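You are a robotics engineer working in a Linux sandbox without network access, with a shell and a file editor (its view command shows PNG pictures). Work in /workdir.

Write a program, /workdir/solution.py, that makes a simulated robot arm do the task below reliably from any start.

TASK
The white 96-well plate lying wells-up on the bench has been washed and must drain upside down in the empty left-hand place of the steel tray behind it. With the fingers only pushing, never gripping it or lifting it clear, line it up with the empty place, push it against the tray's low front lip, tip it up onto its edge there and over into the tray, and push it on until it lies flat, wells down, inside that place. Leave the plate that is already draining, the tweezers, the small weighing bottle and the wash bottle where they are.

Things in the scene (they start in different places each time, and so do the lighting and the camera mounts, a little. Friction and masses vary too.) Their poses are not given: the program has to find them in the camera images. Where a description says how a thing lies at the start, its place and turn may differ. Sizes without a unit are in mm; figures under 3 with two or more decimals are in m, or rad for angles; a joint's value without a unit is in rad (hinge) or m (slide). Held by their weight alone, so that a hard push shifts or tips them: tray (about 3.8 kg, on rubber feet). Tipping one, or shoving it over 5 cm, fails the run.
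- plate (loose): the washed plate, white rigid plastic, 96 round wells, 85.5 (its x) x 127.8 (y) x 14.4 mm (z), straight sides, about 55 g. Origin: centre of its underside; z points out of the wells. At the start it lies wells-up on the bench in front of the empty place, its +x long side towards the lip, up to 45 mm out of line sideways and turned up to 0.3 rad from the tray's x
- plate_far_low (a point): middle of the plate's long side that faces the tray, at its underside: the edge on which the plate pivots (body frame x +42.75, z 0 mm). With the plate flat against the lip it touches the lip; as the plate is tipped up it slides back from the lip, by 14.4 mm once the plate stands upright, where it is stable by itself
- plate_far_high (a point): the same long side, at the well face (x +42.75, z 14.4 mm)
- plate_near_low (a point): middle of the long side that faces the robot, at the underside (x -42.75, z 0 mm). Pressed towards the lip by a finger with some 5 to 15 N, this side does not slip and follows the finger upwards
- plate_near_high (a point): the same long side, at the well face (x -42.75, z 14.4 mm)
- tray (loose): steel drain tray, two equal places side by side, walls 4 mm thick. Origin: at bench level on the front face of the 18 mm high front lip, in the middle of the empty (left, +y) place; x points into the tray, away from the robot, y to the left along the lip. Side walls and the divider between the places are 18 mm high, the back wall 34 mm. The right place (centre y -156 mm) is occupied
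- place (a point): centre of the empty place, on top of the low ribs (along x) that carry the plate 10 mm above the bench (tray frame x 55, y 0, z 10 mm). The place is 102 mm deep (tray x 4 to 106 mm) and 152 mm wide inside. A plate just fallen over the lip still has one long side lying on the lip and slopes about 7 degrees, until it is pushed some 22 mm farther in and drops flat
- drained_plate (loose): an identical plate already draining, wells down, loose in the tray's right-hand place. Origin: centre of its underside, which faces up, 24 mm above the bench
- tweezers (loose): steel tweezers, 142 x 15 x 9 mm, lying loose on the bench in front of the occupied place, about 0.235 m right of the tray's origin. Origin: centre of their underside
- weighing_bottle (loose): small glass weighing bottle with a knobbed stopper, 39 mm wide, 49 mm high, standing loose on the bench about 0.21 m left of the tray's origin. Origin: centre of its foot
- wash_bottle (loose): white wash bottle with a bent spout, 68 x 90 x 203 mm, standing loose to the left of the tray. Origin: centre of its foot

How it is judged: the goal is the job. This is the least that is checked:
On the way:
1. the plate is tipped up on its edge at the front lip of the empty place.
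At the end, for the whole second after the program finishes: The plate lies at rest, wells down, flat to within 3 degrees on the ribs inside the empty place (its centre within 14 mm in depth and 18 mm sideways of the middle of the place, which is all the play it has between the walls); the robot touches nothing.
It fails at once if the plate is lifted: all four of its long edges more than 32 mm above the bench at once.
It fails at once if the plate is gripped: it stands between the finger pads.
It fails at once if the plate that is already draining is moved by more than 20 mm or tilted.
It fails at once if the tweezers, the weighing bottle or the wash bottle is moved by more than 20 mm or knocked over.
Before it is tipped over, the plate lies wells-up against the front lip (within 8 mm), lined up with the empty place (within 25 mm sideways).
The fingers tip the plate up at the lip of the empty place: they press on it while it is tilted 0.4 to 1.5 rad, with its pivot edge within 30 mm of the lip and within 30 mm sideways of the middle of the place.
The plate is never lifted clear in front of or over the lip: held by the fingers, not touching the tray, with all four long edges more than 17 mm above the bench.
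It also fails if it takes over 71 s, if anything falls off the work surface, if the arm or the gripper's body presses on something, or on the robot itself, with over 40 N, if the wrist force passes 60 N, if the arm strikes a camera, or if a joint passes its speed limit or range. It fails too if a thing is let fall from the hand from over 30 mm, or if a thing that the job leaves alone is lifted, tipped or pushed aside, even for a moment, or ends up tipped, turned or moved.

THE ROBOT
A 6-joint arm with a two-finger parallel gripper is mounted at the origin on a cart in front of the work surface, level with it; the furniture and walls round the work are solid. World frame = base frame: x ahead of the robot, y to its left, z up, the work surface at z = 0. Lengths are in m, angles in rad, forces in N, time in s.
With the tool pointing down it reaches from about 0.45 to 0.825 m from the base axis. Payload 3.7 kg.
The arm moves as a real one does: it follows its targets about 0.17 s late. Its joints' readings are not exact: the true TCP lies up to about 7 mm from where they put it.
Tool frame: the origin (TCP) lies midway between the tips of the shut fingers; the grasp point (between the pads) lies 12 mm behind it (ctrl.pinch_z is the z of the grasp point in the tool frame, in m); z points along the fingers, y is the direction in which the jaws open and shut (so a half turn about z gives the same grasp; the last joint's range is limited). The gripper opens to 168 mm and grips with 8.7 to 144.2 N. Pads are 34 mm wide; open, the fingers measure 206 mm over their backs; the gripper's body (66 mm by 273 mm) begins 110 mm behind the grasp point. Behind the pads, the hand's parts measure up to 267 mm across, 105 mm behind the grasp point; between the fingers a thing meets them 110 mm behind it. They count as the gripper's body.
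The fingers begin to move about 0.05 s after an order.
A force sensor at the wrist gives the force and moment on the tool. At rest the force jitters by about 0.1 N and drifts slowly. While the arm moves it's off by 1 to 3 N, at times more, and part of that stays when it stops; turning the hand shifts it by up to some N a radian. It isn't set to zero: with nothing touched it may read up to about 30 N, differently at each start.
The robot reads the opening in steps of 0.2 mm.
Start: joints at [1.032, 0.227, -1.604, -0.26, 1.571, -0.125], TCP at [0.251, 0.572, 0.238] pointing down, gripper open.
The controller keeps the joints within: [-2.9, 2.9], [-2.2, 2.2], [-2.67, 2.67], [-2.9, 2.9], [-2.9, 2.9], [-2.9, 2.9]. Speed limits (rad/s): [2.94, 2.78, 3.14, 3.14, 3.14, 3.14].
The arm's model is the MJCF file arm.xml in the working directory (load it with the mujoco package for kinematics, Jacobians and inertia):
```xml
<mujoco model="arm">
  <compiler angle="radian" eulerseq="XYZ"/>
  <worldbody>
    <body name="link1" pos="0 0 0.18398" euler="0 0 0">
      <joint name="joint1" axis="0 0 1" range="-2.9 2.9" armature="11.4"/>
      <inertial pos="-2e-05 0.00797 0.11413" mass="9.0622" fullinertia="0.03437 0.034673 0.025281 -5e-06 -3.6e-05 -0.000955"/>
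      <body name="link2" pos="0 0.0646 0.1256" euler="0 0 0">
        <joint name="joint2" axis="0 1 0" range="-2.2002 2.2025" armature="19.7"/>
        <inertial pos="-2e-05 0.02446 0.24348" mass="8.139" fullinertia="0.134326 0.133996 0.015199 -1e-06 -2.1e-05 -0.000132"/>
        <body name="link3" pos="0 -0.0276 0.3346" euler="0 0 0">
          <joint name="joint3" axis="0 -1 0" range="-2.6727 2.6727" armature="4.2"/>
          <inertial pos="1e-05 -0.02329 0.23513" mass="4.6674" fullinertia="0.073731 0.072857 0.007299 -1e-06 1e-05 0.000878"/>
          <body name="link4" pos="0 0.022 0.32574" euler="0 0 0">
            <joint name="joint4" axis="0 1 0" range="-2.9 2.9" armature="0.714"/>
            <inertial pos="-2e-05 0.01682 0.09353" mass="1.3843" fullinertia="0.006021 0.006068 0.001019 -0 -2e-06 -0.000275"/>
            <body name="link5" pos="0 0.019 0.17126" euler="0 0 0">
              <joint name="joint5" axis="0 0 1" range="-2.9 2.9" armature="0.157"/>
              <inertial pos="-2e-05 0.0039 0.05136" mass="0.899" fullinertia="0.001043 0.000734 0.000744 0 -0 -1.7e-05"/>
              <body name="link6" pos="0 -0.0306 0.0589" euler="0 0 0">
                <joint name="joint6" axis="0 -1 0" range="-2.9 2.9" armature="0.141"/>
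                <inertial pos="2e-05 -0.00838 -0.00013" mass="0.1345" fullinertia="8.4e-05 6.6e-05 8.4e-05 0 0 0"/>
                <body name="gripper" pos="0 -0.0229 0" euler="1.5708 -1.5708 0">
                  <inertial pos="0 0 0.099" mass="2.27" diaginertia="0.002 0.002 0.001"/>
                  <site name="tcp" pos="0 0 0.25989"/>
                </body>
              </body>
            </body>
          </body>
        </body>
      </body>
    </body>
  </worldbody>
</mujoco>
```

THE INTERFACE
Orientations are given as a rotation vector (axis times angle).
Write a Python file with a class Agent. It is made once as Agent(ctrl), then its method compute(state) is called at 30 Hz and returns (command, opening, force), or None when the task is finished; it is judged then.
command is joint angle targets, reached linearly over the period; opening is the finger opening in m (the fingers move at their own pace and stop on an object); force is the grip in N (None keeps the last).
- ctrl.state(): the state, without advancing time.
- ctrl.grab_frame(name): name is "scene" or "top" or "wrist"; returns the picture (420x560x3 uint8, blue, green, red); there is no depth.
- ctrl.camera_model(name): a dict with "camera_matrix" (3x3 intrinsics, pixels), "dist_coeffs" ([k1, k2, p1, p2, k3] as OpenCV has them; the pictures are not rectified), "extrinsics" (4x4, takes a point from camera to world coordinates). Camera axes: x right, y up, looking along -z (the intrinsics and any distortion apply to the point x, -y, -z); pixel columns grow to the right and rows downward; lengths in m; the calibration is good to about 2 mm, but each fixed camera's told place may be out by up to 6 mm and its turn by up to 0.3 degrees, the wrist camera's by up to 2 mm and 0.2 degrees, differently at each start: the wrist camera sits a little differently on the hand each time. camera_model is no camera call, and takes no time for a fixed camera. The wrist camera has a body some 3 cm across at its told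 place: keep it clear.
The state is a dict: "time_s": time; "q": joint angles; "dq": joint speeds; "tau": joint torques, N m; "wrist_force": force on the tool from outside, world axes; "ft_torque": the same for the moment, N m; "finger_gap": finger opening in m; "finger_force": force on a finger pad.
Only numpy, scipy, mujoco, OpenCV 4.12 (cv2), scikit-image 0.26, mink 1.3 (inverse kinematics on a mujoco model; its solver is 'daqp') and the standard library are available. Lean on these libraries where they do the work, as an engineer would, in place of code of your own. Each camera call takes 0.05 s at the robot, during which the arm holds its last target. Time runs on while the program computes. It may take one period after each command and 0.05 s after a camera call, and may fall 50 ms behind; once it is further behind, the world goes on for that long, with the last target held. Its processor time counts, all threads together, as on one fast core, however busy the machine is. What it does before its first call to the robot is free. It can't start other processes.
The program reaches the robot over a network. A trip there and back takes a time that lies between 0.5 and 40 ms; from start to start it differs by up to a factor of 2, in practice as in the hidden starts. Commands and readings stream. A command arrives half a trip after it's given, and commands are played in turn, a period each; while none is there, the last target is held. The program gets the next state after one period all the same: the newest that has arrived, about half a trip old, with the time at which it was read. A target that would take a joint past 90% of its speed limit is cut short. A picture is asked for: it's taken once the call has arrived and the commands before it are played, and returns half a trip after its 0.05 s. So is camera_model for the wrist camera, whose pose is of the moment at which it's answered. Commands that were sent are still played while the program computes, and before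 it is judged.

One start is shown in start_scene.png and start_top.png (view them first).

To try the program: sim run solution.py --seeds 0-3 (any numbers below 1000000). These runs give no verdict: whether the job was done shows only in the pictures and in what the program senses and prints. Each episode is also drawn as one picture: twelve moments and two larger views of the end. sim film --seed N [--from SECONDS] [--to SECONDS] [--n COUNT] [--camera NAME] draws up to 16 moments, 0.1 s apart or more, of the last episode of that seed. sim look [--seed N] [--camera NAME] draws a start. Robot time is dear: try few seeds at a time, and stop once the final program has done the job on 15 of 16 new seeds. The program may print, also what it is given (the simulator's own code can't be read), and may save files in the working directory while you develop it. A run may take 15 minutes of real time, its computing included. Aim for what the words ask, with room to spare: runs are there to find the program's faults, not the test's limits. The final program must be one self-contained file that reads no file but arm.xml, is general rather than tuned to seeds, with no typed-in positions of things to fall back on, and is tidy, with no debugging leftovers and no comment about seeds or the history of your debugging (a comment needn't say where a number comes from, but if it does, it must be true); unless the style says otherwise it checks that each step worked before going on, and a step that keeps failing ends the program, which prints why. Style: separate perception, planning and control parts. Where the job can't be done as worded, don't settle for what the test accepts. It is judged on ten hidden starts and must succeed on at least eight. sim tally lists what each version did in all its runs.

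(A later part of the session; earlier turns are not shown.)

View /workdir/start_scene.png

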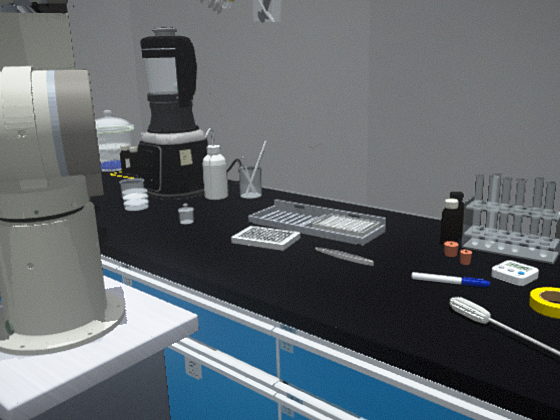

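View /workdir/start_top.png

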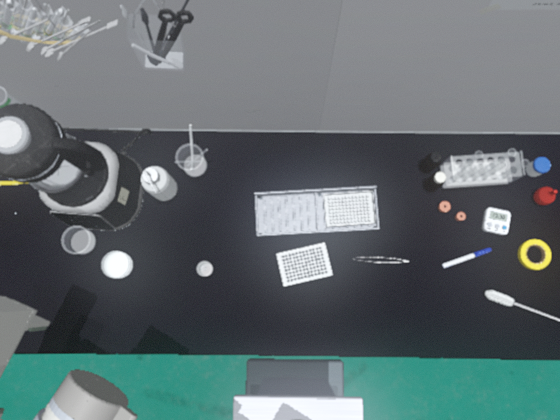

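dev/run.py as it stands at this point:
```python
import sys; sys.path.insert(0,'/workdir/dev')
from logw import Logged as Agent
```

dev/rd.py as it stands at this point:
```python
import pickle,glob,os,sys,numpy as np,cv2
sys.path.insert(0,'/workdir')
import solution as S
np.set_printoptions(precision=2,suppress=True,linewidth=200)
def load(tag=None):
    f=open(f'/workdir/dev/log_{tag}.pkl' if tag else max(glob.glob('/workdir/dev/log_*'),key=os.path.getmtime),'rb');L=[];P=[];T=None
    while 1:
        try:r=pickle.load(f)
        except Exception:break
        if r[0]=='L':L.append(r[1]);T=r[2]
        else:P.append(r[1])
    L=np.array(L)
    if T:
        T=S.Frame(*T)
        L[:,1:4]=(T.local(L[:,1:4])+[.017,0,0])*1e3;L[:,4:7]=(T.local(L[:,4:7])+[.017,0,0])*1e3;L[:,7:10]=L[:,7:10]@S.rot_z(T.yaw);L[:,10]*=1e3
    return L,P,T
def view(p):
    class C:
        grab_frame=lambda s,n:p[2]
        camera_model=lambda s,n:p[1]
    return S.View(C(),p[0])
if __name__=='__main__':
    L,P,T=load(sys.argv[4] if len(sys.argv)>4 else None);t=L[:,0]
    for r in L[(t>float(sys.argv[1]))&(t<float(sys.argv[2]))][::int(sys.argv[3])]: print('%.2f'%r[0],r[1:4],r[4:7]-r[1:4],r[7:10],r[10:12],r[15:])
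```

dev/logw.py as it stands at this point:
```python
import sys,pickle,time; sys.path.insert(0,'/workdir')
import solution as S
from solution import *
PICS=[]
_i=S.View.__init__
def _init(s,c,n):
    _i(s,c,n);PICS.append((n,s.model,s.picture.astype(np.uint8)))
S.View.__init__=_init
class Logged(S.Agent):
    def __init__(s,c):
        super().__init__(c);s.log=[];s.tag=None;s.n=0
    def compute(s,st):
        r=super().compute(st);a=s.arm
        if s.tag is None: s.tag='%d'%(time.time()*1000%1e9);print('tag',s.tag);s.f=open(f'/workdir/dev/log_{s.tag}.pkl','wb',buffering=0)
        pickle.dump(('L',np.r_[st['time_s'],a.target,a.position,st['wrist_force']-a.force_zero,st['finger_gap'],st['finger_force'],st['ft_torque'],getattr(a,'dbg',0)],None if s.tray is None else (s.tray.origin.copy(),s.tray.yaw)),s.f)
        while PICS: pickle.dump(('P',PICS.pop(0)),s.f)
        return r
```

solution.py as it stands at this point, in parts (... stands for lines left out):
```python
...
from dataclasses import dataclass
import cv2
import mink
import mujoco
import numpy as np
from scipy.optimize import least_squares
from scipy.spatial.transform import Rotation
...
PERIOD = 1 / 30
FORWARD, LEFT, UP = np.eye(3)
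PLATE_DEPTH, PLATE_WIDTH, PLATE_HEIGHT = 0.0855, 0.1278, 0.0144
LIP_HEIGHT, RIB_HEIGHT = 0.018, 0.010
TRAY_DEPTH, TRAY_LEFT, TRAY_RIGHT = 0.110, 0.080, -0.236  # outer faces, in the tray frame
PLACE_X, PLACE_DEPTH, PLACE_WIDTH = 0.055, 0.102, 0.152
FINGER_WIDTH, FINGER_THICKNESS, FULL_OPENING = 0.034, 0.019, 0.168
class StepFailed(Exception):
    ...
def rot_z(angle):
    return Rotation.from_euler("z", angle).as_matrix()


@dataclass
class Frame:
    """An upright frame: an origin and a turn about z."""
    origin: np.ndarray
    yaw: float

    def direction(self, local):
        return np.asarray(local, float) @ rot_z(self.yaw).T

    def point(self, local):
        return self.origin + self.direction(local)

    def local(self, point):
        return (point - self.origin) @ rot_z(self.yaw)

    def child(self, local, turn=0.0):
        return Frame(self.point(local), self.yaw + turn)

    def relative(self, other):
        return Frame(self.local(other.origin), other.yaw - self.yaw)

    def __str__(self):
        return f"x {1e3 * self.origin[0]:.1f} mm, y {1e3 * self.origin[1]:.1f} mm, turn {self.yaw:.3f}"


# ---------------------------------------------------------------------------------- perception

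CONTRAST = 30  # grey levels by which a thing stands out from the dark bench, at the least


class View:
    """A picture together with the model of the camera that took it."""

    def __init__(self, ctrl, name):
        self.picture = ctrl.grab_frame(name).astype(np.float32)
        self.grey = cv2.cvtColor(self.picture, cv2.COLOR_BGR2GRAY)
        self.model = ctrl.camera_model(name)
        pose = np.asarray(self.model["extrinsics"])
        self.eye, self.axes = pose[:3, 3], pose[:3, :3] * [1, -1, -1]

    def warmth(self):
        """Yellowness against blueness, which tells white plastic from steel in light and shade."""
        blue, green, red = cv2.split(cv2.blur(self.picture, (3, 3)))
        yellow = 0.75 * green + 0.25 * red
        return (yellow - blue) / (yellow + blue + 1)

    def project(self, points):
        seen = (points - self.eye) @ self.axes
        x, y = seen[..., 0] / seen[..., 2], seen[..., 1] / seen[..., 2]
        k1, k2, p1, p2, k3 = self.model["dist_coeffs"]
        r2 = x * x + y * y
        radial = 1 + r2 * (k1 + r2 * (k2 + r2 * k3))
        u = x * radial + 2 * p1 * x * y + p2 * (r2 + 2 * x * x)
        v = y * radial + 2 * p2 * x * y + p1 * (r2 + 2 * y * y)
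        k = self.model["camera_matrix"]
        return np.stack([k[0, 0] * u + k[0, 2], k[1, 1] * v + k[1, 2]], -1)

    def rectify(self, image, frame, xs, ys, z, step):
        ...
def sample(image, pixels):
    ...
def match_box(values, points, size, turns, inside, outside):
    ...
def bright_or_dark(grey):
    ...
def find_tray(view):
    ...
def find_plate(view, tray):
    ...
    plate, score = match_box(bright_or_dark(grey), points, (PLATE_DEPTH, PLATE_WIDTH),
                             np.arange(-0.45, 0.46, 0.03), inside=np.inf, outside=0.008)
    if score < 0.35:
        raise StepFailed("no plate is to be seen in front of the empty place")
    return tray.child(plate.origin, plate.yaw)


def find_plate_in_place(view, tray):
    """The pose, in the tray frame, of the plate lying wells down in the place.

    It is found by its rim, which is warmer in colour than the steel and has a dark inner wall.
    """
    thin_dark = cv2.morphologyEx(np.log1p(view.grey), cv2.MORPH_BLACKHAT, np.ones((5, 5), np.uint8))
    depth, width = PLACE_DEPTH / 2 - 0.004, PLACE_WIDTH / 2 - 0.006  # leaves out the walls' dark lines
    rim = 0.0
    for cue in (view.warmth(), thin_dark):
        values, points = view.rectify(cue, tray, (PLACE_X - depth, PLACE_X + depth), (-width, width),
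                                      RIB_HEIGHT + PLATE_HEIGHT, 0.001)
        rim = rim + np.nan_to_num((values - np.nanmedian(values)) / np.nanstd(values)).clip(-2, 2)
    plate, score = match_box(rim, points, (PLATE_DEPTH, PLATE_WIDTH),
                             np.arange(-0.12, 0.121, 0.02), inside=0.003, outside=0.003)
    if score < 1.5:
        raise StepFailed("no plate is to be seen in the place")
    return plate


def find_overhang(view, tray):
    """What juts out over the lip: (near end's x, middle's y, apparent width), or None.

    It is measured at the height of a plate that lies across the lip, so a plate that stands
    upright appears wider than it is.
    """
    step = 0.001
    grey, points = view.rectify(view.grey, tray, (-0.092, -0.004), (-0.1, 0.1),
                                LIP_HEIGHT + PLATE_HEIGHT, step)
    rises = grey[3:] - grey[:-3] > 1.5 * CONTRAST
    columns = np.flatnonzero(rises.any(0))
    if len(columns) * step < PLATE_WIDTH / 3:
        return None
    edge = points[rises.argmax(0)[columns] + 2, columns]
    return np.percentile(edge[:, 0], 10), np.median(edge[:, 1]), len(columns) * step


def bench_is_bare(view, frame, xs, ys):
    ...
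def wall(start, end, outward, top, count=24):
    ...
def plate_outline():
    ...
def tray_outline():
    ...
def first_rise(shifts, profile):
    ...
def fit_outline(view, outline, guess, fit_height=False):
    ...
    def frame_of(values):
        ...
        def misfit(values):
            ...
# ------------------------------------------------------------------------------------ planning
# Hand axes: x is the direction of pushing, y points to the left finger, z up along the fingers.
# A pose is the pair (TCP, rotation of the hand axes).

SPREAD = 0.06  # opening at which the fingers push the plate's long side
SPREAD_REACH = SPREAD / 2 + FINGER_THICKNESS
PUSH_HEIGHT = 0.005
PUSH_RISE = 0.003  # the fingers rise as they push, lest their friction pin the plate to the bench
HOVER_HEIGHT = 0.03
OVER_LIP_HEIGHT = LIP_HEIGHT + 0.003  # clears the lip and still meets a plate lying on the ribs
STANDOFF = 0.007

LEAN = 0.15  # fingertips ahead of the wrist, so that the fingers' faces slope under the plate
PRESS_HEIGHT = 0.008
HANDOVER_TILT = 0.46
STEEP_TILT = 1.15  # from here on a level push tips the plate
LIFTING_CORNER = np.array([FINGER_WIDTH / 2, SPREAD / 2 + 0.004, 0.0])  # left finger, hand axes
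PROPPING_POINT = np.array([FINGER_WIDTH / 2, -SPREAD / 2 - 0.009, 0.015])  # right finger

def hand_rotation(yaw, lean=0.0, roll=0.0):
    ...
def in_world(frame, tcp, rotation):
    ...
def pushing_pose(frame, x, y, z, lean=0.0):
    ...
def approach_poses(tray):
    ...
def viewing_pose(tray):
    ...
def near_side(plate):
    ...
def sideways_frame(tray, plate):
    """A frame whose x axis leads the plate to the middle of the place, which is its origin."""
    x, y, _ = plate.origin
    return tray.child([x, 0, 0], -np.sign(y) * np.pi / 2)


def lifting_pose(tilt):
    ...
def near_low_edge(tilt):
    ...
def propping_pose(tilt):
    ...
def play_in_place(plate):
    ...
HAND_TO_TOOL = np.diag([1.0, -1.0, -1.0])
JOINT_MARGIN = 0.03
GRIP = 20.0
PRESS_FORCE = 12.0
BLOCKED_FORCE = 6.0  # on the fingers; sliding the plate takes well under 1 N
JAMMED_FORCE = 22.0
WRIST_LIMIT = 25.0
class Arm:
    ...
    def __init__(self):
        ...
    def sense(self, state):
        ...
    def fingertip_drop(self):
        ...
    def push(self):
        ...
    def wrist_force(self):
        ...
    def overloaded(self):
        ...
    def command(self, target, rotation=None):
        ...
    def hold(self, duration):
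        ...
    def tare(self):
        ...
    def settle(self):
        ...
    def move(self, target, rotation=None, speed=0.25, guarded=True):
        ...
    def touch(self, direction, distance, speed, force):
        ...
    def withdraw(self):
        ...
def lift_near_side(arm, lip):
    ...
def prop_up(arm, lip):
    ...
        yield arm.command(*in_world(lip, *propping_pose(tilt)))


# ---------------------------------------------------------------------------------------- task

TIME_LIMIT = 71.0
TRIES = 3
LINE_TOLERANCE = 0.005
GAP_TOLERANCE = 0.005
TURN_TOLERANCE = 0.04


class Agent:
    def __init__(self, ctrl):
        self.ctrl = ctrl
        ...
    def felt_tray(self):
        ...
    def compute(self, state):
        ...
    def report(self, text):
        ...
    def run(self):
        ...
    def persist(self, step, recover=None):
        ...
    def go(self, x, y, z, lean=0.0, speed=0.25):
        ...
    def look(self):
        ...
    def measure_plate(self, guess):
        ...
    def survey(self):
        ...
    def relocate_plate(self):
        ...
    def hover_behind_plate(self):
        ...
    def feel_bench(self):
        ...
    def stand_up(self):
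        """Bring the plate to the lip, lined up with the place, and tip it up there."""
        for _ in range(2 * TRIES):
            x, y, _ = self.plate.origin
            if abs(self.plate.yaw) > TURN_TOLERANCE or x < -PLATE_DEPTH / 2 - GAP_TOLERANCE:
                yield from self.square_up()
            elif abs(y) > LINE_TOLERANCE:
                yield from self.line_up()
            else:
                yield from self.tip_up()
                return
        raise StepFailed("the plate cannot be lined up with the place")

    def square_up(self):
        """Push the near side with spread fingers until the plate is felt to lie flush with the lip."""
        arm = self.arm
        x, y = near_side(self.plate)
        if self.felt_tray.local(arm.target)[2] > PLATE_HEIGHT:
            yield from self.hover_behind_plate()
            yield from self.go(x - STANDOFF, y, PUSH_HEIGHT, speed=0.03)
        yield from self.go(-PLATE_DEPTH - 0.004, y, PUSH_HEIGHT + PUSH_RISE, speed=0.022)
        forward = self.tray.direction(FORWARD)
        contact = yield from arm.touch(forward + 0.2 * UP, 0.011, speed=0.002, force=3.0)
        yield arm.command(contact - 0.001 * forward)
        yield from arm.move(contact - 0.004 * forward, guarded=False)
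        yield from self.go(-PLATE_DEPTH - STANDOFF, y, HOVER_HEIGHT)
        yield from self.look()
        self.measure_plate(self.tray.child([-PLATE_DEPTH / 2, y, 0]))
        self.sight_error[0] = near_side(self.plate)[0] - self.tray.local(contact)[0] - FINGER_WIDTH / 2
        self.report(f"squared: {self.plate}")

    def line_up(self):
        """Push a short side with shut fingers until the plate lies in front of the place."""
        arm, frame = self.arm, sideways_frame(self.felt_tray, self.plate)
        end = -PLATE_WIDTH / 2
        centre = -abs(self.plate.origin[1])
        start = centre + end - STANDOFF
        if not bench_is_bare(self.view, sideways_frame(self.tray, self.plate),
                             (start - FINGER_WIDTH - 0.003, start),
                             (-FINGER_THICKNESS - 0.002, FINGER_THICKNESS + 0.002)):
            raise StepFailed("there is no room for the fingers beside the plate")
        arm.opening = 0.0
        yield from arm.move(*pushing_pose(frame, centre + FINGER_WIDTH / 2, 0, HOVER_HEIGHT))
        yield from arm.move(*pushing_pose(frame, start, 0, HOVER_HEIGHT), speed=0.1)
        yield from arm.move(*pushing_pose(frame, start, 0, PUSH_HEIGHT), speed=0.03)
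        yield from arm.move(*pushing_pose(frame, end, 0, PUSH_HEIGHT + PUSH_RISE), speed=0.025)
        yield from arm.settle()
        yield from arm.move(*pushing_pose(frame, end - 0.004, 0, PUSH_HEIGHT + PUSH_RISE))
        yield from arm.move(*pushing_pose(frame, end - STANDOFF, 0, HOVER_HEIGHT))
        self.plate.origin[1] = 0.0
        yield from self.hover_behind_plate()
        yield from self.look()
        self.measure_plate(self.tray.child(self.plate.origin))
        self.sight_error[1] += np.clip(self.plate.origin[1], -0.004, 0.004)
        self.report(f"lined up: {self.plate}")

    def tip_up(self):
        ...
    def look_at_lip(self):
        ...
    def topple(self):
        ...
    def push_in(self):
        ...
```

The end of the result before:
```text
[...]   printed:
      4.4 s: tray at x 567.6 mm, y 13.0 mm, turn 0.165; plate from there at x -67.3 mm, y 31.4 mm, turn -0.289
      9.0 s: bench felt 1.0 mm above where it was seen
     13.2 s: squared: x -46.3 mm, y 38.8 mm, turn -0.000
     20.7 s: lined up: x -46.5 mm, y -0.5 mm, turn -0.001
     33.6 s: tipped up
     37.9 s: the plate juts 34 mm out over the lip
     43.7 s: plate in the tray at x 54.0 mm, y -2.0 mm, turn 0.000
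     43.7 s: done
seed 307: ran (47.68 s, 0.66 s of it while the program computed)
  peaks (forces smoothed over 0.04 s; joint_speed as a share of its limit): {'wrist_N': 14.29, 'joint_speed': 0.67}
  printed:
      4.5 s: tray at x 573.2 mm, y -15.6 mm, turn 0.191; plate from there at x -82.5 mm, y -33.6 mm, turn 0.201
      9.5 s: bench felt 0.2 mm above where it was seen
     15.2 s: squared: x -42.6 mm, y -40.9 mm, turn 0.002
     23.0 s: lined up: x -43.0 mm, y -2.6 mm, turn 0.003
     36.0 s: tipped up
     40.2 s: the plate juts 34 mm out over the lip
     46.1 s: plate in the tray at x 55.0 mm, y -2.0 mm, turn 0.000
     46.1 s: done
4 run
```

```bash
cd /workdir; sim run dev/run.py --seeds 302 | grep -E "seed|tag|stopped|done"; cd dev; python3 -c "
from rd import *
m=S.match_box
def mm(*a,**k):
    r=m(*a,**k);print('   [%s %.2f]'%r);return r
S.match_box=mm
L,P,T=load();v=view(P[-1])
try:S.find_plate_in_place(v,T)
except: pass
f=lambda im:v.rectify(im,T,(-.005,.115),(-.09,.09),.0244,.0003)[0][::-1,::-1]
top=np.hstack([f(v.picture),cv2.cvtColor(f(128+2000*v.warmth()),8)])
o=[]
for t,k in ((None,2),(None,3),(224948774,3)):
    L,P,T=load(t);v=view(P[k]);o.append(v.rectify(v.picture,T,(-.02,.02),(.05,.09),.002,.0001)[0][::-1,::-1][:400,:400]*3)
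cv2.imwrite('a.png',np.vstack([top[:,:1200],np.hstack(o)]))"
```

View /workdir/dev/a.png

```text
seed 302: ran (62.61 s, 0.61 s of it while the program computed)
    tag 225254060
     59.9 s: stopped: no plate is to be seen in the place
seed 302 drawn, picture: /workdir/pics/film_38_302.png
   [x 55.0 mm, y -1.0 mm, turn 0.000 1.29]
[ WARN:0@0.951] global loadsave.cpp:1063 imwrite_ Unsupported depth image for selected encoder is fallbacked to CV_8U.
```

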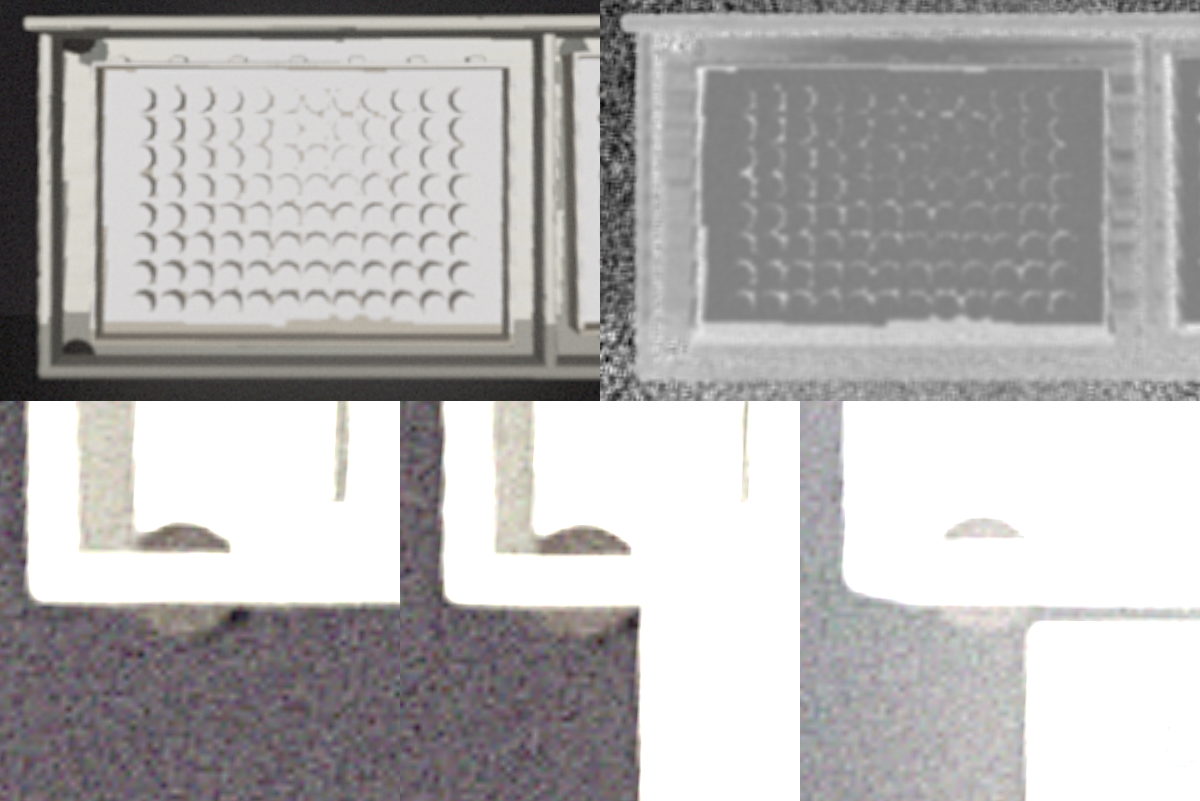

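```bash
cd /workdir/dev; python3 -c "
from rd import *
for t in (224124161,224124104,224123984,224319510,224327973,224327970,224328195,224630586,224630593,224948943,224948774,225254060):
    L,P,T=load(t)
    for k in (-1,1):
        v=view(P[k]);d=cv2.morphologyEx(np.log1p(v.grey), cv2.MORPH_BLACKHAT, np.ones((5, 5), np.uint8))
        a,p=v.rectify(d,T,(.008,.102),(-.07,.07),.0244,.001)
        for val in (np.nan_to_num((a-np.nanmedian(a))/np.nanstd(a)).clip(-2,2),np.nan_to_num(a).clip(0,.2)/.2):
            print(' [%s %.2f]'%S.match_box(val,p,(.0855-.002,.1278-.002),np.arange(-.12,.121,.02),.002,.002),end='')
    print()
"
```

```text
 [x 54.0 mm, y 2.0 mm, turn 0.000 1.67] [x 54.0 mm, y 2.0 mm, turn 0.000 0.81] [x 54.0 mm, y 11.0 mm, turn 0.000 0.45] [x 60.0 mm, y 11.0 mm, turn 0.000 0.22]
 [x 54.0 mm, y -3.0 mm, turn 0.000 1.15] [x 54.0 mm, y -3.0 mm, turn 0.000 0.65] [x 56.0 mm, y -10.0 mm, turn 0.000 0.46] [x 49.0 mm, y 11.0 mm, turn 0.000 0.22]
 [x 54.0 mm, y 1.0 mm, turn 0.000 1.12] [x 54.0 mm, y 1.0 mm, turn 0.000 0.57] [x 49.0 mm, y 10.0 mm, turn 0.000 0.45] [x 49.0 mm, y 10.0 mm, turn 0.000 0.22]
 [x 54.0 mm, y -5.0 mm, turn 0.000 1.69] [x 54.0 mm, y -5.0 mm, turn 0.000 0.82] [x 54.0 mm, y 11.0 mm, turn 0.000 0.45] [x 60.0 mm, y 11.0 mm, turn 0.000 0.21]
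 [x 54.0 mm, y -4.0 mm, turn 0.000 1.38] [x 54.0 mm, y -4.0 mm, turn 0.000 0.75] [x 53.0 mm, y -10.0 mm, turn 0.000 0.45] [x 53.0 mm, y -10.0 mm, turn 0.000 0.21]
 [x 56.0 mm, y 0.0 mm, turn 0.000 1.34] [x 55.0 mm, y 0.0 mm, turn 0.000 0.65] [x 55.0 mm, y 11.0 mm, turn 0.000 0.46] [x 55.0 mm, y 11.0 mm, turn 0.000 0.22]
 [x 54.0 mm, y -2.0 mm, turn 0.000 1.43] [x 54.0 mm, y -2.0 mm, turn 0.000 0.72] [x 53.0 mm, y 10.0 mm, turn 0.000 0.48] [x 60.0 mm, y 10.0 mm, turn 0.000 0.22]
 [x 54.0 mm, y -3.0 mm, turn 0.000 1.49] [x 54.0 mm, y -3.0 mm, turn 0.000 0.72] [x 52.0 mm, y -10.0 mm, turn 0.000 0.49] [x 52.0 mm, y -10.0 mm, turn 0.000 0.23]
 [x 55.0 mm, y -1.0 mm, turn 0.000 1.53] [x 55.0 mm, y -1.0 mm, turn 0.000 0.75] [x 53.0 mm, y -9.0 mm, turn 0.000 0.50] [x 53.0 mm, y -9.0 mm, turn 0.000 0.22]
 [x 54.0 mm, y 0.0 mm, turn 0.000 1.57] [x 54.0 mm, y 0.0 mm, turn 0.000 0.78] [x 53.0 mm, y -9.0 mm, turn 0.000 0.57] [x 53.0 mm, y -9.0 mm, turn 0.000 0.24]
 [x 51.0 mm, y -1.0 mm, turn 0.000 1.12] [x 51.0 mm, y -1.0 mm, turn 0.000 0.50] [x 54.0 mm, y -9.0 mm, turn 0.000 0.42] [x 49.0 mm, y 11.0 mm, turn 0.000 0.18]
 [x 54.0 mm, y -1.0 mm, turn 0.000 1.45] [x 54.0 mm, y -1.0 mm, turn 0.000 0.75] [x 57.0 mm, y -10.0 mm, turn 0.000 0.40] [x 56.0 mm, y -10.0 mm, turn 0.000 0.19]
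```

```bash
cd /workdir; python3 - <<'E'
s=open('solution.py').read()
def rep(a,b):
    global s
    assert s.count(a)==1,(a,s.count(a))
    s=s.replace(a,b)
a=s.index('def find_plate_in_place');b=s.index('def find_overhang')
s=s[:a]+'''def find_plate_in_place(view, tray):
    """The pose, in the tray frame, of the plate lying wells down in the place.

    It is found by the thin dark line that the inside of its rim shows when the underside is up.
    """
    lines = cv2.morphologyEx(np.log1p(view.grey), cv2.MORPH_BLACKHAT, np.ones((5, 5), np.uint8))
    depth, width = PLACE_DEPTH / 2 - 0.004, PLACE_WIDTH / 2 - 0.006  # leaves out the tray's own walls
    lines, points = view.rectify(lines, tray, (PLACE_X - depth, PLACE_X + depth), (-width, width),
                                 RIB_HEIGHT + PLATE_HEIGHT, 0.001)
    plate, score = match_box(np.nan_to_num(lines / 0.2).clip(0, 1), points,
                             (PLATE_DEPTH - 0.002, PLATE_WIDTH - 0.002),
                             np.arange(-0.12, 0.121, 0.02), inside=0.002, outside=0.002)
    if score < 0.33:
        raise StepFailed("no plate is to be seen wells down in the place")
    return plate


'''+s[b:]
a=s.index('    def warmth');b=s.index('    def project')
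s=s[:a]+s[b:]
rep('''        self.picture = ctrl.grab_frame(name).astype(np.float32)
        self.grey = cv2.cvtColor(self.picture, cv2.COLOR_BGR2GRAY)
''','''        self.grey = cv2.cvtColor(ctrl.grab_frame(name).astype(np.float32), cv2.COLOR_BGR2GRAY)
''')
rep('"""A picture together','"""A grey picture together')
rep("PUSH_RISE = 0.003  # the fingers rise as they push, lest their friction pin the plate to the bench","PUSH_RISE = 0.003  # the fingers rise as they push, so that they do not drag the plate downwards")
rep("STANDOFF = 0.007\n","STANDOFF = 0.007\nLINE_Y = -0.002  # a little right of the middle: a foot of the tray juts out at the lip's left end\n")
rep('''    """A frame whose x axis leads the plate to the middle of the place, which is its origin."""
    x, y, _ = plate.origin
    return tray.child([x, 0, 0], -np.sign(y) * np.pi / 2)''','''    """A frame at the plate's lined-up position, whose x axis is the way the plate has to go."""
    x, y, _ = plate.origin
    return tray.child([x, LINE_Y, 0], np.sign(LINE_Y - y) * np.pi / 2)''')
rep("LINE_TOLERANCE = 0.005\nGAP_TOLERANCE = 0.005","LINE_TOLERANCE = 0.003\nGAP_TOLERANCE = 0.007")
rep("abs(y) > LINE_TOLERANCE","abs(y - LINE_Y) > LINE_TOLERANCE")
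rep("-abs(self.plate.origin[1])","-abs(self.plate.origin[1] - LINE_Y)")
rep("self.plate.origin[1] = 0.0","self.plate.origin[1] = LINE_Y")
rep("np.clip(self.plate.origin[1], ","np.clip(self.plate.origin[1] - LINE_Y, ")
rep("self.go(-PLATE_DEPTH - 0.004, y,","self.go(-PLATE_DEPTH - 0.007, y,")
rep("0.011, speed=0.002, force=3.0","0.013, speed=0.003, force=3.0")
rep("until the plate is felt to lie flush with the lip","until the plate is felt to lie square against the tray")
rep('''self.go(-PLATE_DEPTH - STANDOFF, y, HOVER_HEIGHT)''','''self.go(-PLATE_DEPTH - 0.004 - STANDOFF, y, HOVER_HEIGHT)''')
open('solution.py','w').write(s)
E
sed -i 's/s.picture.astype(np.uint8)/cv2.cvtColor(s.grey.astype(np.uint8),8)/' dev/logw.py
awk 'length>110' solution.py; md5sum solution.py; sim run solution.py --seeds 400-403 | tee dev/r1.txt | grep -v drawn; sim run solution.py --seeds 404-407 | tee dev/r2.txt | grep -v drawn
```

```text
14ad680860132ee33a3426d744073620  solution.py
seed 400: ran (47.14 s, 0.62 s of it while the program computed)
  peaks (forces smoothed over 0.04 s; joint_speed as a share of its limit): {'wrist_N': 14.07, 'joint_speed': 0.7}
  printed:
      4.2 s: tray at x 592.9 mm, y 81.7 mm, turn -0.075; plate from there at x -80.3 mm, y -30.1 mm, turn -0.083
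      9.8 s: bench felt -1.1 mm above where it was seen
     15.8 s: squared: x -43.2 mm, y -28.5 mm, turn -0.001
     23.0 s: lined up: x -43.4 mm, y -3.8 mm, turn -0.000
     35.6 s: tipped up
     39.8 s: the plate juts 33 mm out over the lip
     45.6 s: plate in the tray at x 49.0 mm, y -2.0 mm, turn 0.000
     45.6 s: done
seed 401: ran (45.32 s, 0.6 s of it while the program computed)
  peaks (forces smoothed over 0.04 s; joint_speed as a share of its limit): {'wrist_N': 13.78, 'joint_speed': 0.71}
  printed:
      4.2 s: tray at x 564.0 mm, y 83.7 mm, turn 0.166; plate from there at x -68.8 mm, y 8.4 mm, turn 0.201
      9.3 s: bench felt -0.2 mm above where it was seen
     14.4 s: squared: x -42.9 mm, y 1.5 mm, turn 0.001
     20.8 s: lined up: x -42.8 mm, y -1.4 mm, turn 0.001
     33.8 s: tipped up
     38.0 s: the plate juts 33 mm out over the lip
     43.8 s: plate in the tray at x 54.0 mm, y -1.0 mm, turn 0.000
     43.8 s: done
seed 402: ran (46.62 s, 0.6 s of it while the program computed)
  peaks (forces smoothed over 0.04 s; joint_speed as a share of its limit): {'wrist_N': 13.77, 'joint_speed': 0.7}
  printed:
      4.3 s: tray at x 580.6 mm, y 25.5 mm, turn -0.108; plate from there at x -69.6 mm, y -41.7 mm, turn 0.146
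      8.6 s: bench felt 1.6 mm above where it was seen
     14.3 s: squared: x -42.7 mm, y -47.1 mm, turn -0.001
     22.2 s: lined up: x -43.1 mm, y -3.3 mm, turn -0.001
     35.0 s: tipped up
     39.3 s: the plate juts 34 mm out over the lip
     45.1 s: plate in the tray at x 49.0 mm, y -2.0 mm, turn 0.000
     45.1 s: done
seed 403: ran (46.18 s, 0.58 s of it while the program computed)
  peaks (forces smoothed over 0.04 s; joint_speed as a share of its limit): {'wrist_N': 14.66, 'joint_speed': 0.69}
  printed:
      4.2 s: tray at x 572.3 mm, y 99.1 mm, turn 0.184; plate from there at x -74.9 mm, y -16.3 mm, turn 0.226
      8.9 s: bench felt 0.6 mm above where it was seen
     14.6 s: squared: x -42.8 mm, y -24.8 mm, turn 0.000
     21.7 s: lined up: x -43.1 mm, y -4.4 mm, turn -0.000
     34.6 s: tipped up
     38.8 s: the plate juts 32 mm out over the lip
     44.6 s: plate in the tray at x 54.0 mm, y -3.0 mm, turn 0.000
     44.6 s: done
4 run
seed 404: ran (45.38 s, 0.62 s of it while the program computed)
  peaks (forces smoothed over 0.04 s; joint_speed as a share of its limit): {'wrist_N': 14.63, 'joint_speed': 0.69}
  printed:
      4.4 s: tray at x 610.6 mm, y -0.1 mm, turn 0.014; plate from there at x -79.3 mm, y -10.6 mm, turn -0.014
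      9.3 s: bench felt 0.2 mm above where it was seen
     14.6 s: squared: x -43.1 mm, y -10.4 mm, turn -0.000
     21.1 s: lined up: x -43.1 mm, y -4.9 mm, turn -0.002
     33.9 s: tipped up
     38.1 s: the plate juts 32 mm out over the lip
     43.8 s: plate in the tray at x 54.0 mm, y -3.0 mm, turn 0.000
     43.8 s: done
seed 405: ran (39.06 s, 0.62 s of it while the program computed)
  peaks (forces smoothed over 0.04 s; joint_speed as a share of its limit): {'wrist_N': 15.91, 'joint_speed': 0.29}
  printed:
      4.4 s: tray at x 593.4 mm, y 23.1 mm, turn 0.175; plate from there at x -75.6 mm, y -1.0 mm, turn 0.032
      9.1 s: bench felt 0.7 mm above where it was seen
     14.6 s: squared: x -43.1 mm, y -2.7 mm, turn -0.001
     27.4 s: tipped up
     31.7 s: the plate juts 33 mm out over the lip
     37.5 s: plate in the tray at x 54.0 mm, y -2.0 mm, turn 0.000
     37.5 s: done
seed 406: ran (44.51 s, 0.67 s of it while the program computed)
  peaks (forces smoothed over 0.04 s; joint_speed as a share of its limit): {'wrist_N': 14.9, 'joint_speed': 0.71}
  printed:
      4.3 s: tray at x 545.2 mm, y 20.5 mm, turn -0.017; plate from there at x -67.2 mm, y 20.3 mm, turn 0.237
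      8.8 s: bench felt 1.2 mm above where it was seen
     13.3 s: squared: x -45.6 mm, y 12.6 mm, turn 0.005
     20.1 s: lined up: x -45.9 mm, y -2.8 mm, turn 0.001
     32.9 s: tipped up
     37.1 s: the plate juts 33 mm out over the lip
     43.0 s: plate in the tray at x 55.0 mm, y -2.0 mm, turn 0.000
     43.0 s: done
seed 407: ran (46.83 s, 0.62 s of it while the program computed)
  peaks (forces smoothed over 0.04 s; joint_speed as a share of its limit): {'wrist_N': 14.24, 'joint_speed': 0.69}
  printed:
      4.5 s: tray at x 546.8 mm, y -17.3 mm, turn -0.015; plate from there at x -86.1 mm, y -18.7 mm, turn 0.202
      9.4 s: bench felt -0.8 mm above where it was seen
     15.4 s: squared: x -42.7 mm, y -25.6 mm, turn 0.000
     22.4 s: lined up: x -42.9 mm, y -2.9 mm, turn -0.001
     35.3 s: tipped up
     39.5 s: the plate juts 32 mm out over the lip
     45.3 s: plate in the tray at x 55.0 mm, y -2.0 mm, turn 0.000
     45.3 s: done
4 run
```

```bash
cd /workdir; cat > dev/ends.py <<'E'
import sys,re,cv2,numpy as np
fs=[f for p in sys.argv[1:] for f in re.findall(r'picture: (\S+)',open(p).read())]
o=[]
for f in fs:
    im=cv2.imread(f)[675:945,130:600].copy();cv2.putText(im,f.split('_')[-1],(5,260),0,.7,(0,255,255),2);o.append(im)
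cv2.imwrite('dev/a.png',np.vstack([np.hstack(o[i:i+4]) for i in range(0,len(o),4)]))
E
python3 dev/ends.py dev/r1.txt dev/r2.txt
```

View /workdir/dev/a.png

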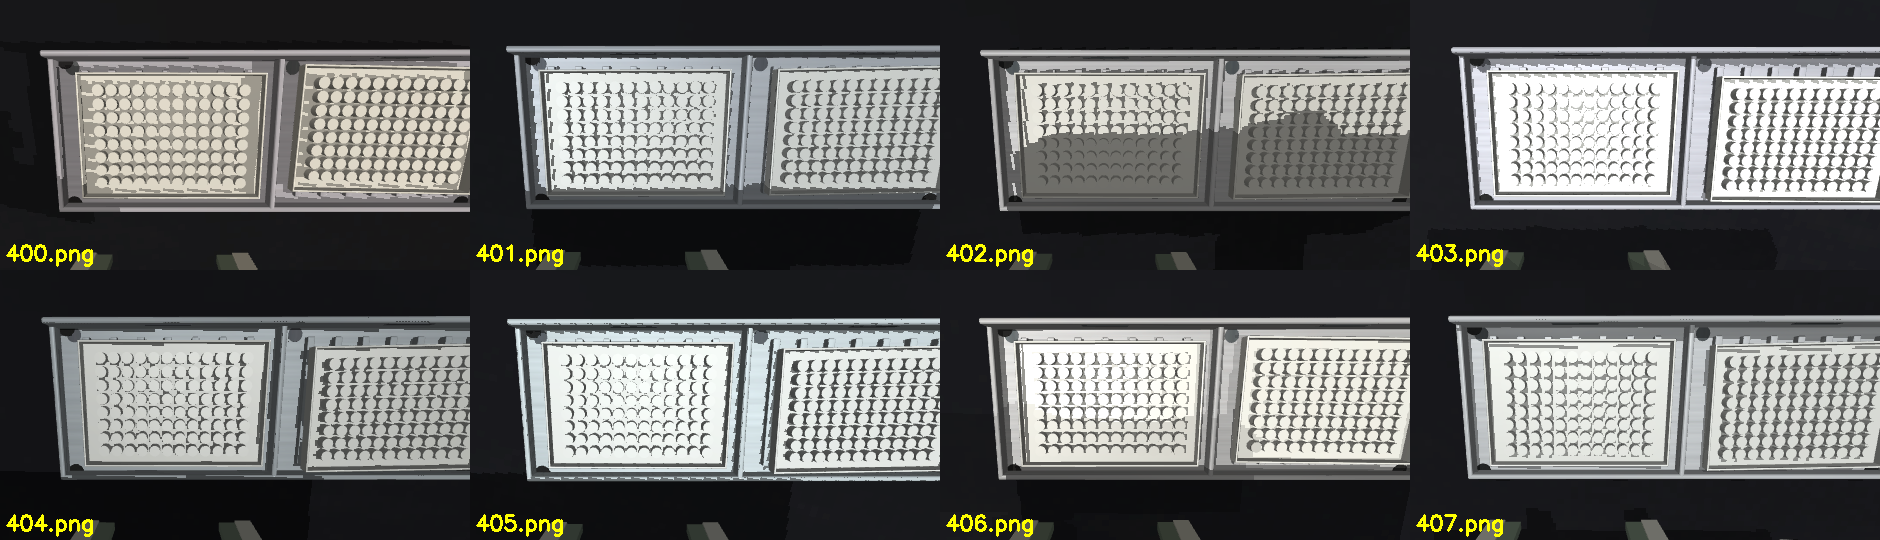

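```bash
cd /workdir; sim run solution.py --seeds 408-411 | tee dev/r3.txt | grep -v drawn; sim run solution.py --seeds 412-415 | tee dev/r4.txt | grep -v drawn; python3 dev/ends.py dev/r3.txt dev/r4.txt
```

View /workdir/dev/a.png

```text
seed 408: ran (45.65 s, 0.61 s of it while the program computed)
  peaks (forces smoothed over 0.04 s; joint_speed as a share of its limit): {'wrist_N': 15.65, 'joint_speed': 0.68}
  printed:
      4.3 s: tray at x 519.3 mm, y 66.2 mm, turn -0.253; plate from there at x -77.8 mm, y 17.6 mm, turn 0.094
      9.4 s: bench felt -0.9 mm above where it was seen
     14.5 s: squared: x -45.9 mm, y 14.1 mm, turn 0.004
     21.3 s: lined up: x -46.0 mm, y -0.3 mm, turn 0.001
     33.9 s: tipped up
     38.3 s: the plate juts 34 mm out over the lip
     44.1 s: plate in the tray at x 55.0 mm, y -1.0 mm, turn 0.000
     44.1 s: done
seed 409: ran (49.06 s, 0.62 s of it while the program computed)
  peaks (forces smoothed over 0.04 s; joint_speed as a share of its limit): {'wrist_N': 12.03, 'joint_speed': 0.68}
  printed:
      4.4 s: tray at x 566.7 mm, y 25.4 mm, turn 0.173; plate from there at x -83.5 mm, y -39.3 mm, turn 0.294
      9.6 s: bench felt -0.2 mm above where it was seen
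     16.7 s: squared: x -42.5 mm, y -50.1 mm, turn 0.000
     24.6 s: lined up: x -42.9 mm, y -3.4 mm, turn 0.000
     37.5 s: tipped up
     41.7 s: the plate juts 34 mm out over the lip
     47.5 s: plate in the tray at x 54.0 mm, y -2.0 mm, turn 0.000
     47.5 s: done
seed 410: ran (45.45 s, 0.62 s of it while the program computed)
  peaks (forces smoothed over 0.04 s; joint_speed as a share of its limit): {'wrist_N': 14.1, 'joint_speed': 0.7}
  printed:
      4.3 s: tray at x 564.2 mm, y 29.5 mm, turn -0.038; plate from there at x -79.0 mm, y 19.1 mm, turn -0.046
      8.8 s: bench felt 1.1 mm above where it was seen
     13.9 s: squared: x -46.1 mm, y 19.9 mm, turn -0.001
     21.0 s: lined up: x -46.2 mm, y -1.9 mm, turn -0.002
     33.9 s: tipped up
     38.1 s: the plate juts 32 mm out over the lip
     43.9 s: plate in the tray at x 54.0 mm, y -2.0 mm, turn 0.000
     43.9 s: done
seed 411: ran (47.3 s, 0.62 s of it while the program computed)
  peaks (forces smoothed over 0.04 s; joint_speed as a share of its limit): {'wrist_N': 14.04, 'joint_speed': 0.69}
  printed:
      4.2 s: tray at x 542.6 mm, y 84.9 mm, turn 0.112; plate from there at x -69.1 mm, y -7.0 mm, turn 0.301
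      9.7 s: bench felt -1.1 mm above where it was seen
     16.1 s: squared: x -42.7 mm, y -16.7 mm, turn 0.001
     22.8 s: lined up: x -42.9 mm, y -2.9 mm, turn -0.000
     35.7 s: tipped up
     40.0 s: the plate juts 33 mm out over the lip
     45.8 s: plate in the tray at x 55.0 mm, y -2.0 mm, turn 0.000
     45.8 s: done
4 run
seed 412: ran (46.73 s, 0.63 s of it while the program computed)
  peaks (forces smoothed over 0.04 s; joint_speed as a share of its limit): {'wrist_N': 12.92, 'joint_speed': 0.68}
  printed:
      4.2 s: tray at x 566.0 mm, y 64.5 mm, turn -0.213; plate from there at x -74.0 mm, y 40.0 mm, turn -0.282
      9.8 s: bench felt -1.0 mm above where it was seen
     14.2 s: squared: x -46.5 mm, y 48.2 mm, turn -0.001
     22.3 s: lined up: x -46.5 mm, y -1.2 mm, turn -0.003
     35.1 s: tipped up
     39.3 s: the plate juts 34 mm out over the lip
     45.2 s: plate in the tray at x 55.0 mm, y -2.0 mm, turn 0.000
     45.2 s: done
seed 413: ran (44.28 s, 0.62 s of it while the program computed)
  peaks (forces smoothed over 0.04 s; joint_speed as a share of its limit): {'wrist_N': 12.7, 'joint_speed': 0.68}
  printed:
      4.3 s: tray at x 647.6 mm, y 70.3 mm, turn -0.228; plate from there at x -67.2 mm, y 26.3 mm, turn -0.176
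      8.4 s: bench felt 1.8 mm above where it was seen
     12.6 s: squared: x -46.5 mm, y 30.5 mm, turn -0.001
     20.0 s: lined up: x -46.5 mm, y -1.3 mm, turn -0.003
     32.7 s: tipped up
     36.9 s: the plate juts 33 mm out over the lip
     42.7 s: plate in the tray at x 55.0 mm, y -3.0 mm, turn 0.000
     42.7 s: done
seed 414: ran (46.27 s, 0.66 s of it while the program computed)
  peaks (forces smoothed over 0.04 s; joint_speed as a share of its limit): {'wrist_N': 13.68, 'joint_speed': 0.7}
  printed:
      4.4 s: tray at x 610.8 mm, y -5.1 mm, turn -0.011; plate from there at x -77.9 mm, y 41.6 mm, turn 0.051
      9.7 s: bench felt -0.5 mm above where it was seen
     14.3 s: squared: x -46.7 mm, y 39.1 mm, turn -0.001
     22.0 s: lined up: x -46.6 mm, y -1.2 mm, turn -0.002
     34.6 s: tipped up
     38.9 s: the plate juts 33 mm out over the lip
     44.7 s: plate in the tray at x 55.0 mm, y -2.0 mm, turn 0.000
     44.7 s: done
seed 415: ran (44.23 s, 0.6 s of it while the program computed)
  peaks (forces smoothed over 0.04 s; joint_speed as a share of its limit): {'wrist_N': 13.72, 'joint_speed': 0.71}
  printed:
      4.4 s: tray at x 594.5 mm, y -28.1 mm, turn 0.011; plate from there at x -69.9 mm, y 31.9 mm, turn 0.233
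      8.9 s: bench felt 1.3 mm above where it was seen
     13.0 s: squared: x -46.5 mm, y 23.0 mm, turn -0.002
     20.2 s: lined up: x -46.8 mm, y -0.8 mm, turn -0.002
     32.8 s: tipped up
     37.0 s: the plate juts 32 mm out over the lip
     42.7 s: plate in the tray at x 55.0 mm, y -2.0 mm, turn 0.000
     42.7 s: done
4 run
```

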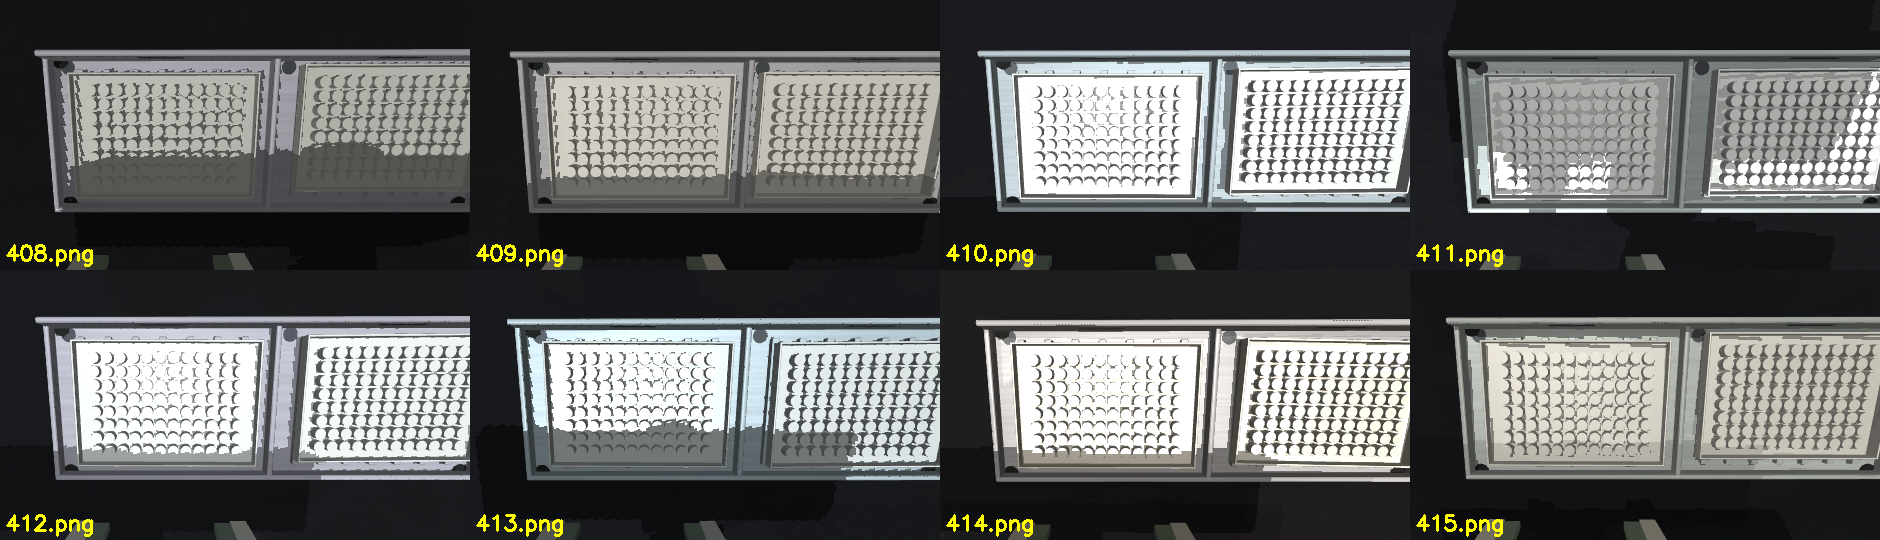

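```bash
cd /workdir; sim film --seed 409 --from 0 --to 49 --n 6 --camera top; sim film --seed 412 --from 0 --to 46.7 --n 6 --camera top; sim film --seed 412 --from 26 --to 38 --n 12 --camera wrist; sim tally | tail -25; md5sum solution.py; grep -n "dbg\|seed" solution.py
```

```text
picture: /workdir/pics/part_1_409.png
picture: /workdir/pics/part_2_412.png
picture: /workdir/pics/part_3_412.png
version 1, dev/p0.py: 1 runs, on seeds 0; peak wrist force 0 N, highest fall 0 mm, largest shift of a thing to be left alone 0 mm
version 2, dev/p1.py: 1 runs, on seeds 0; peak wrist force 60 N, highest fall 0 mm, largest shift of a thing to be left alone 0 mm
version 3, dev/p1.py: 1 runs, on seeds 0; peak wrist force 18 N, highest fall 0 mm, largest shift of a thing to be left alone 0 mm
version 4, dev/p2.py: 1 runs, on seeds 0; peak wrist force 23 N, highest fall 0 mm, largest shift of a thing to be left alone 0 mm
version 5, dev/run.py: 14 runs, on seeds 0-6,100,103,201,203,302; peak wrist force 18 N, highest fall 10 mm, largest shift of a thing to be left alone 0 mm
version 6, solution.py: 4 runs, on seeds 100-103; peak wrist force 14 N, highest fall 1 mm, largest shift of a thing to be left alone 0 mm
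version 7, solution.py: 8 runs, on seeds 200-207; peak wrist force 18 N, highest fall 1 mm, largest shift of a thing to be left alone 0 mm
version 8, solution.py: 8 runs, on seeds 300-307; peak wrist force 17 N, highest fall 1 mm, largest shift of a thing to be left alone 0 mm
version 9, solution.py as it stands: 16 runs, on seeds 400-415; peak wrist force 16 N, highest fall 1 mm, largest shift of a thing to be left alone 0 mm
14ad680860132ee33a3426d744073620  solution.py
```

View /workdir/pics/part_1_409.png

View /workdir/pics/part_3_412.png

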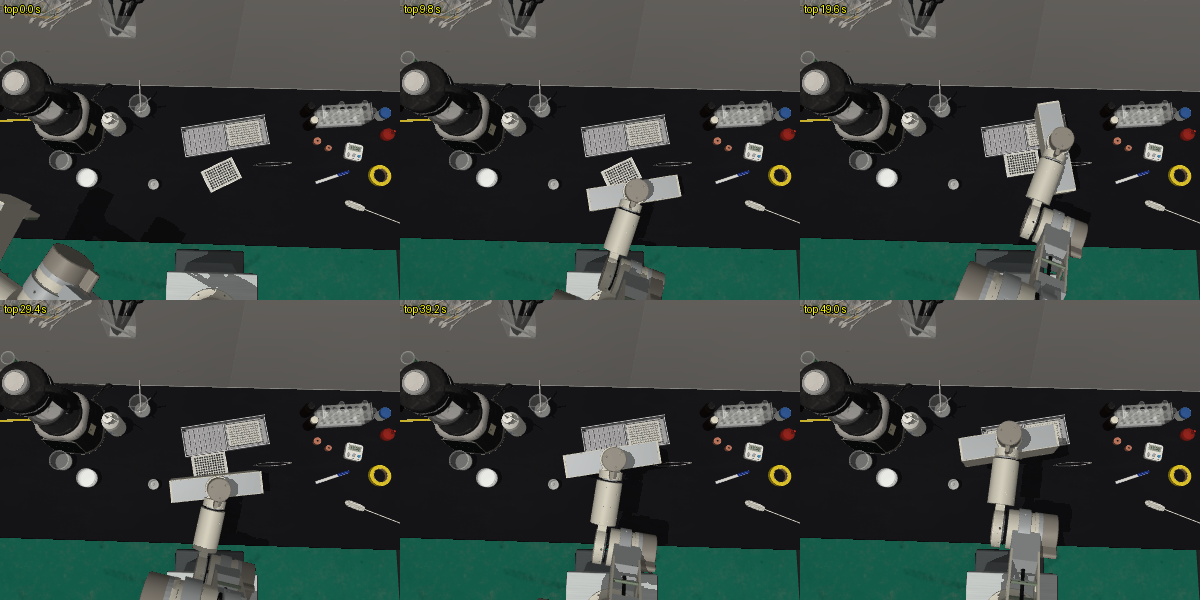

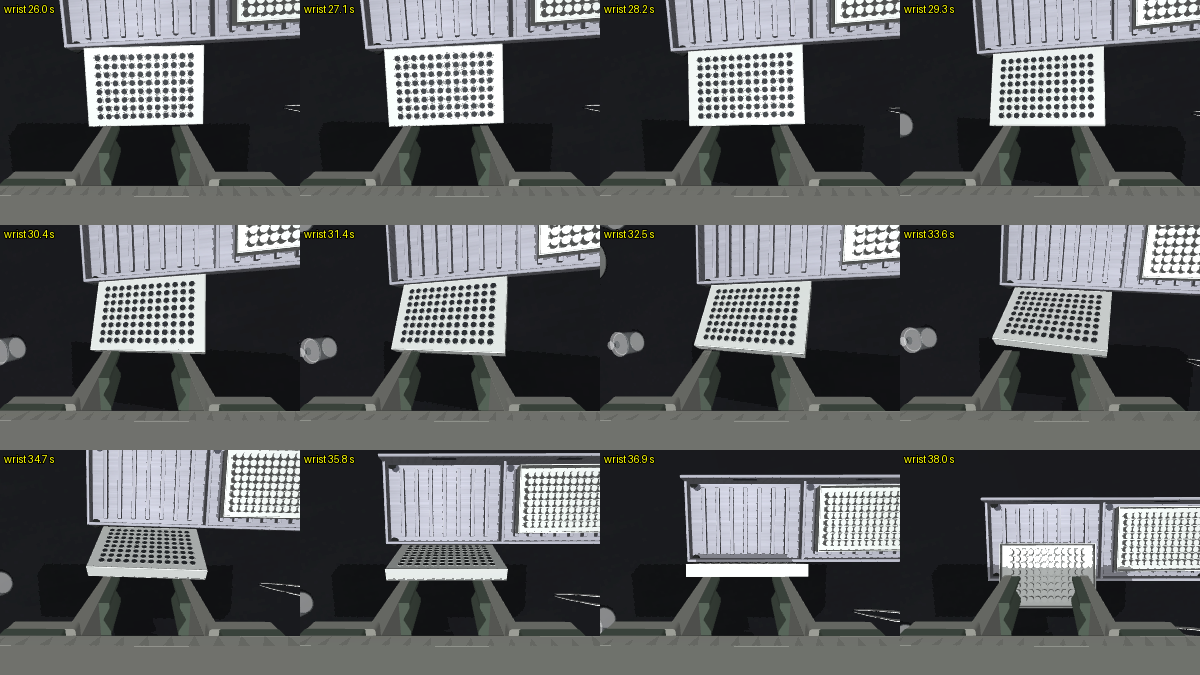

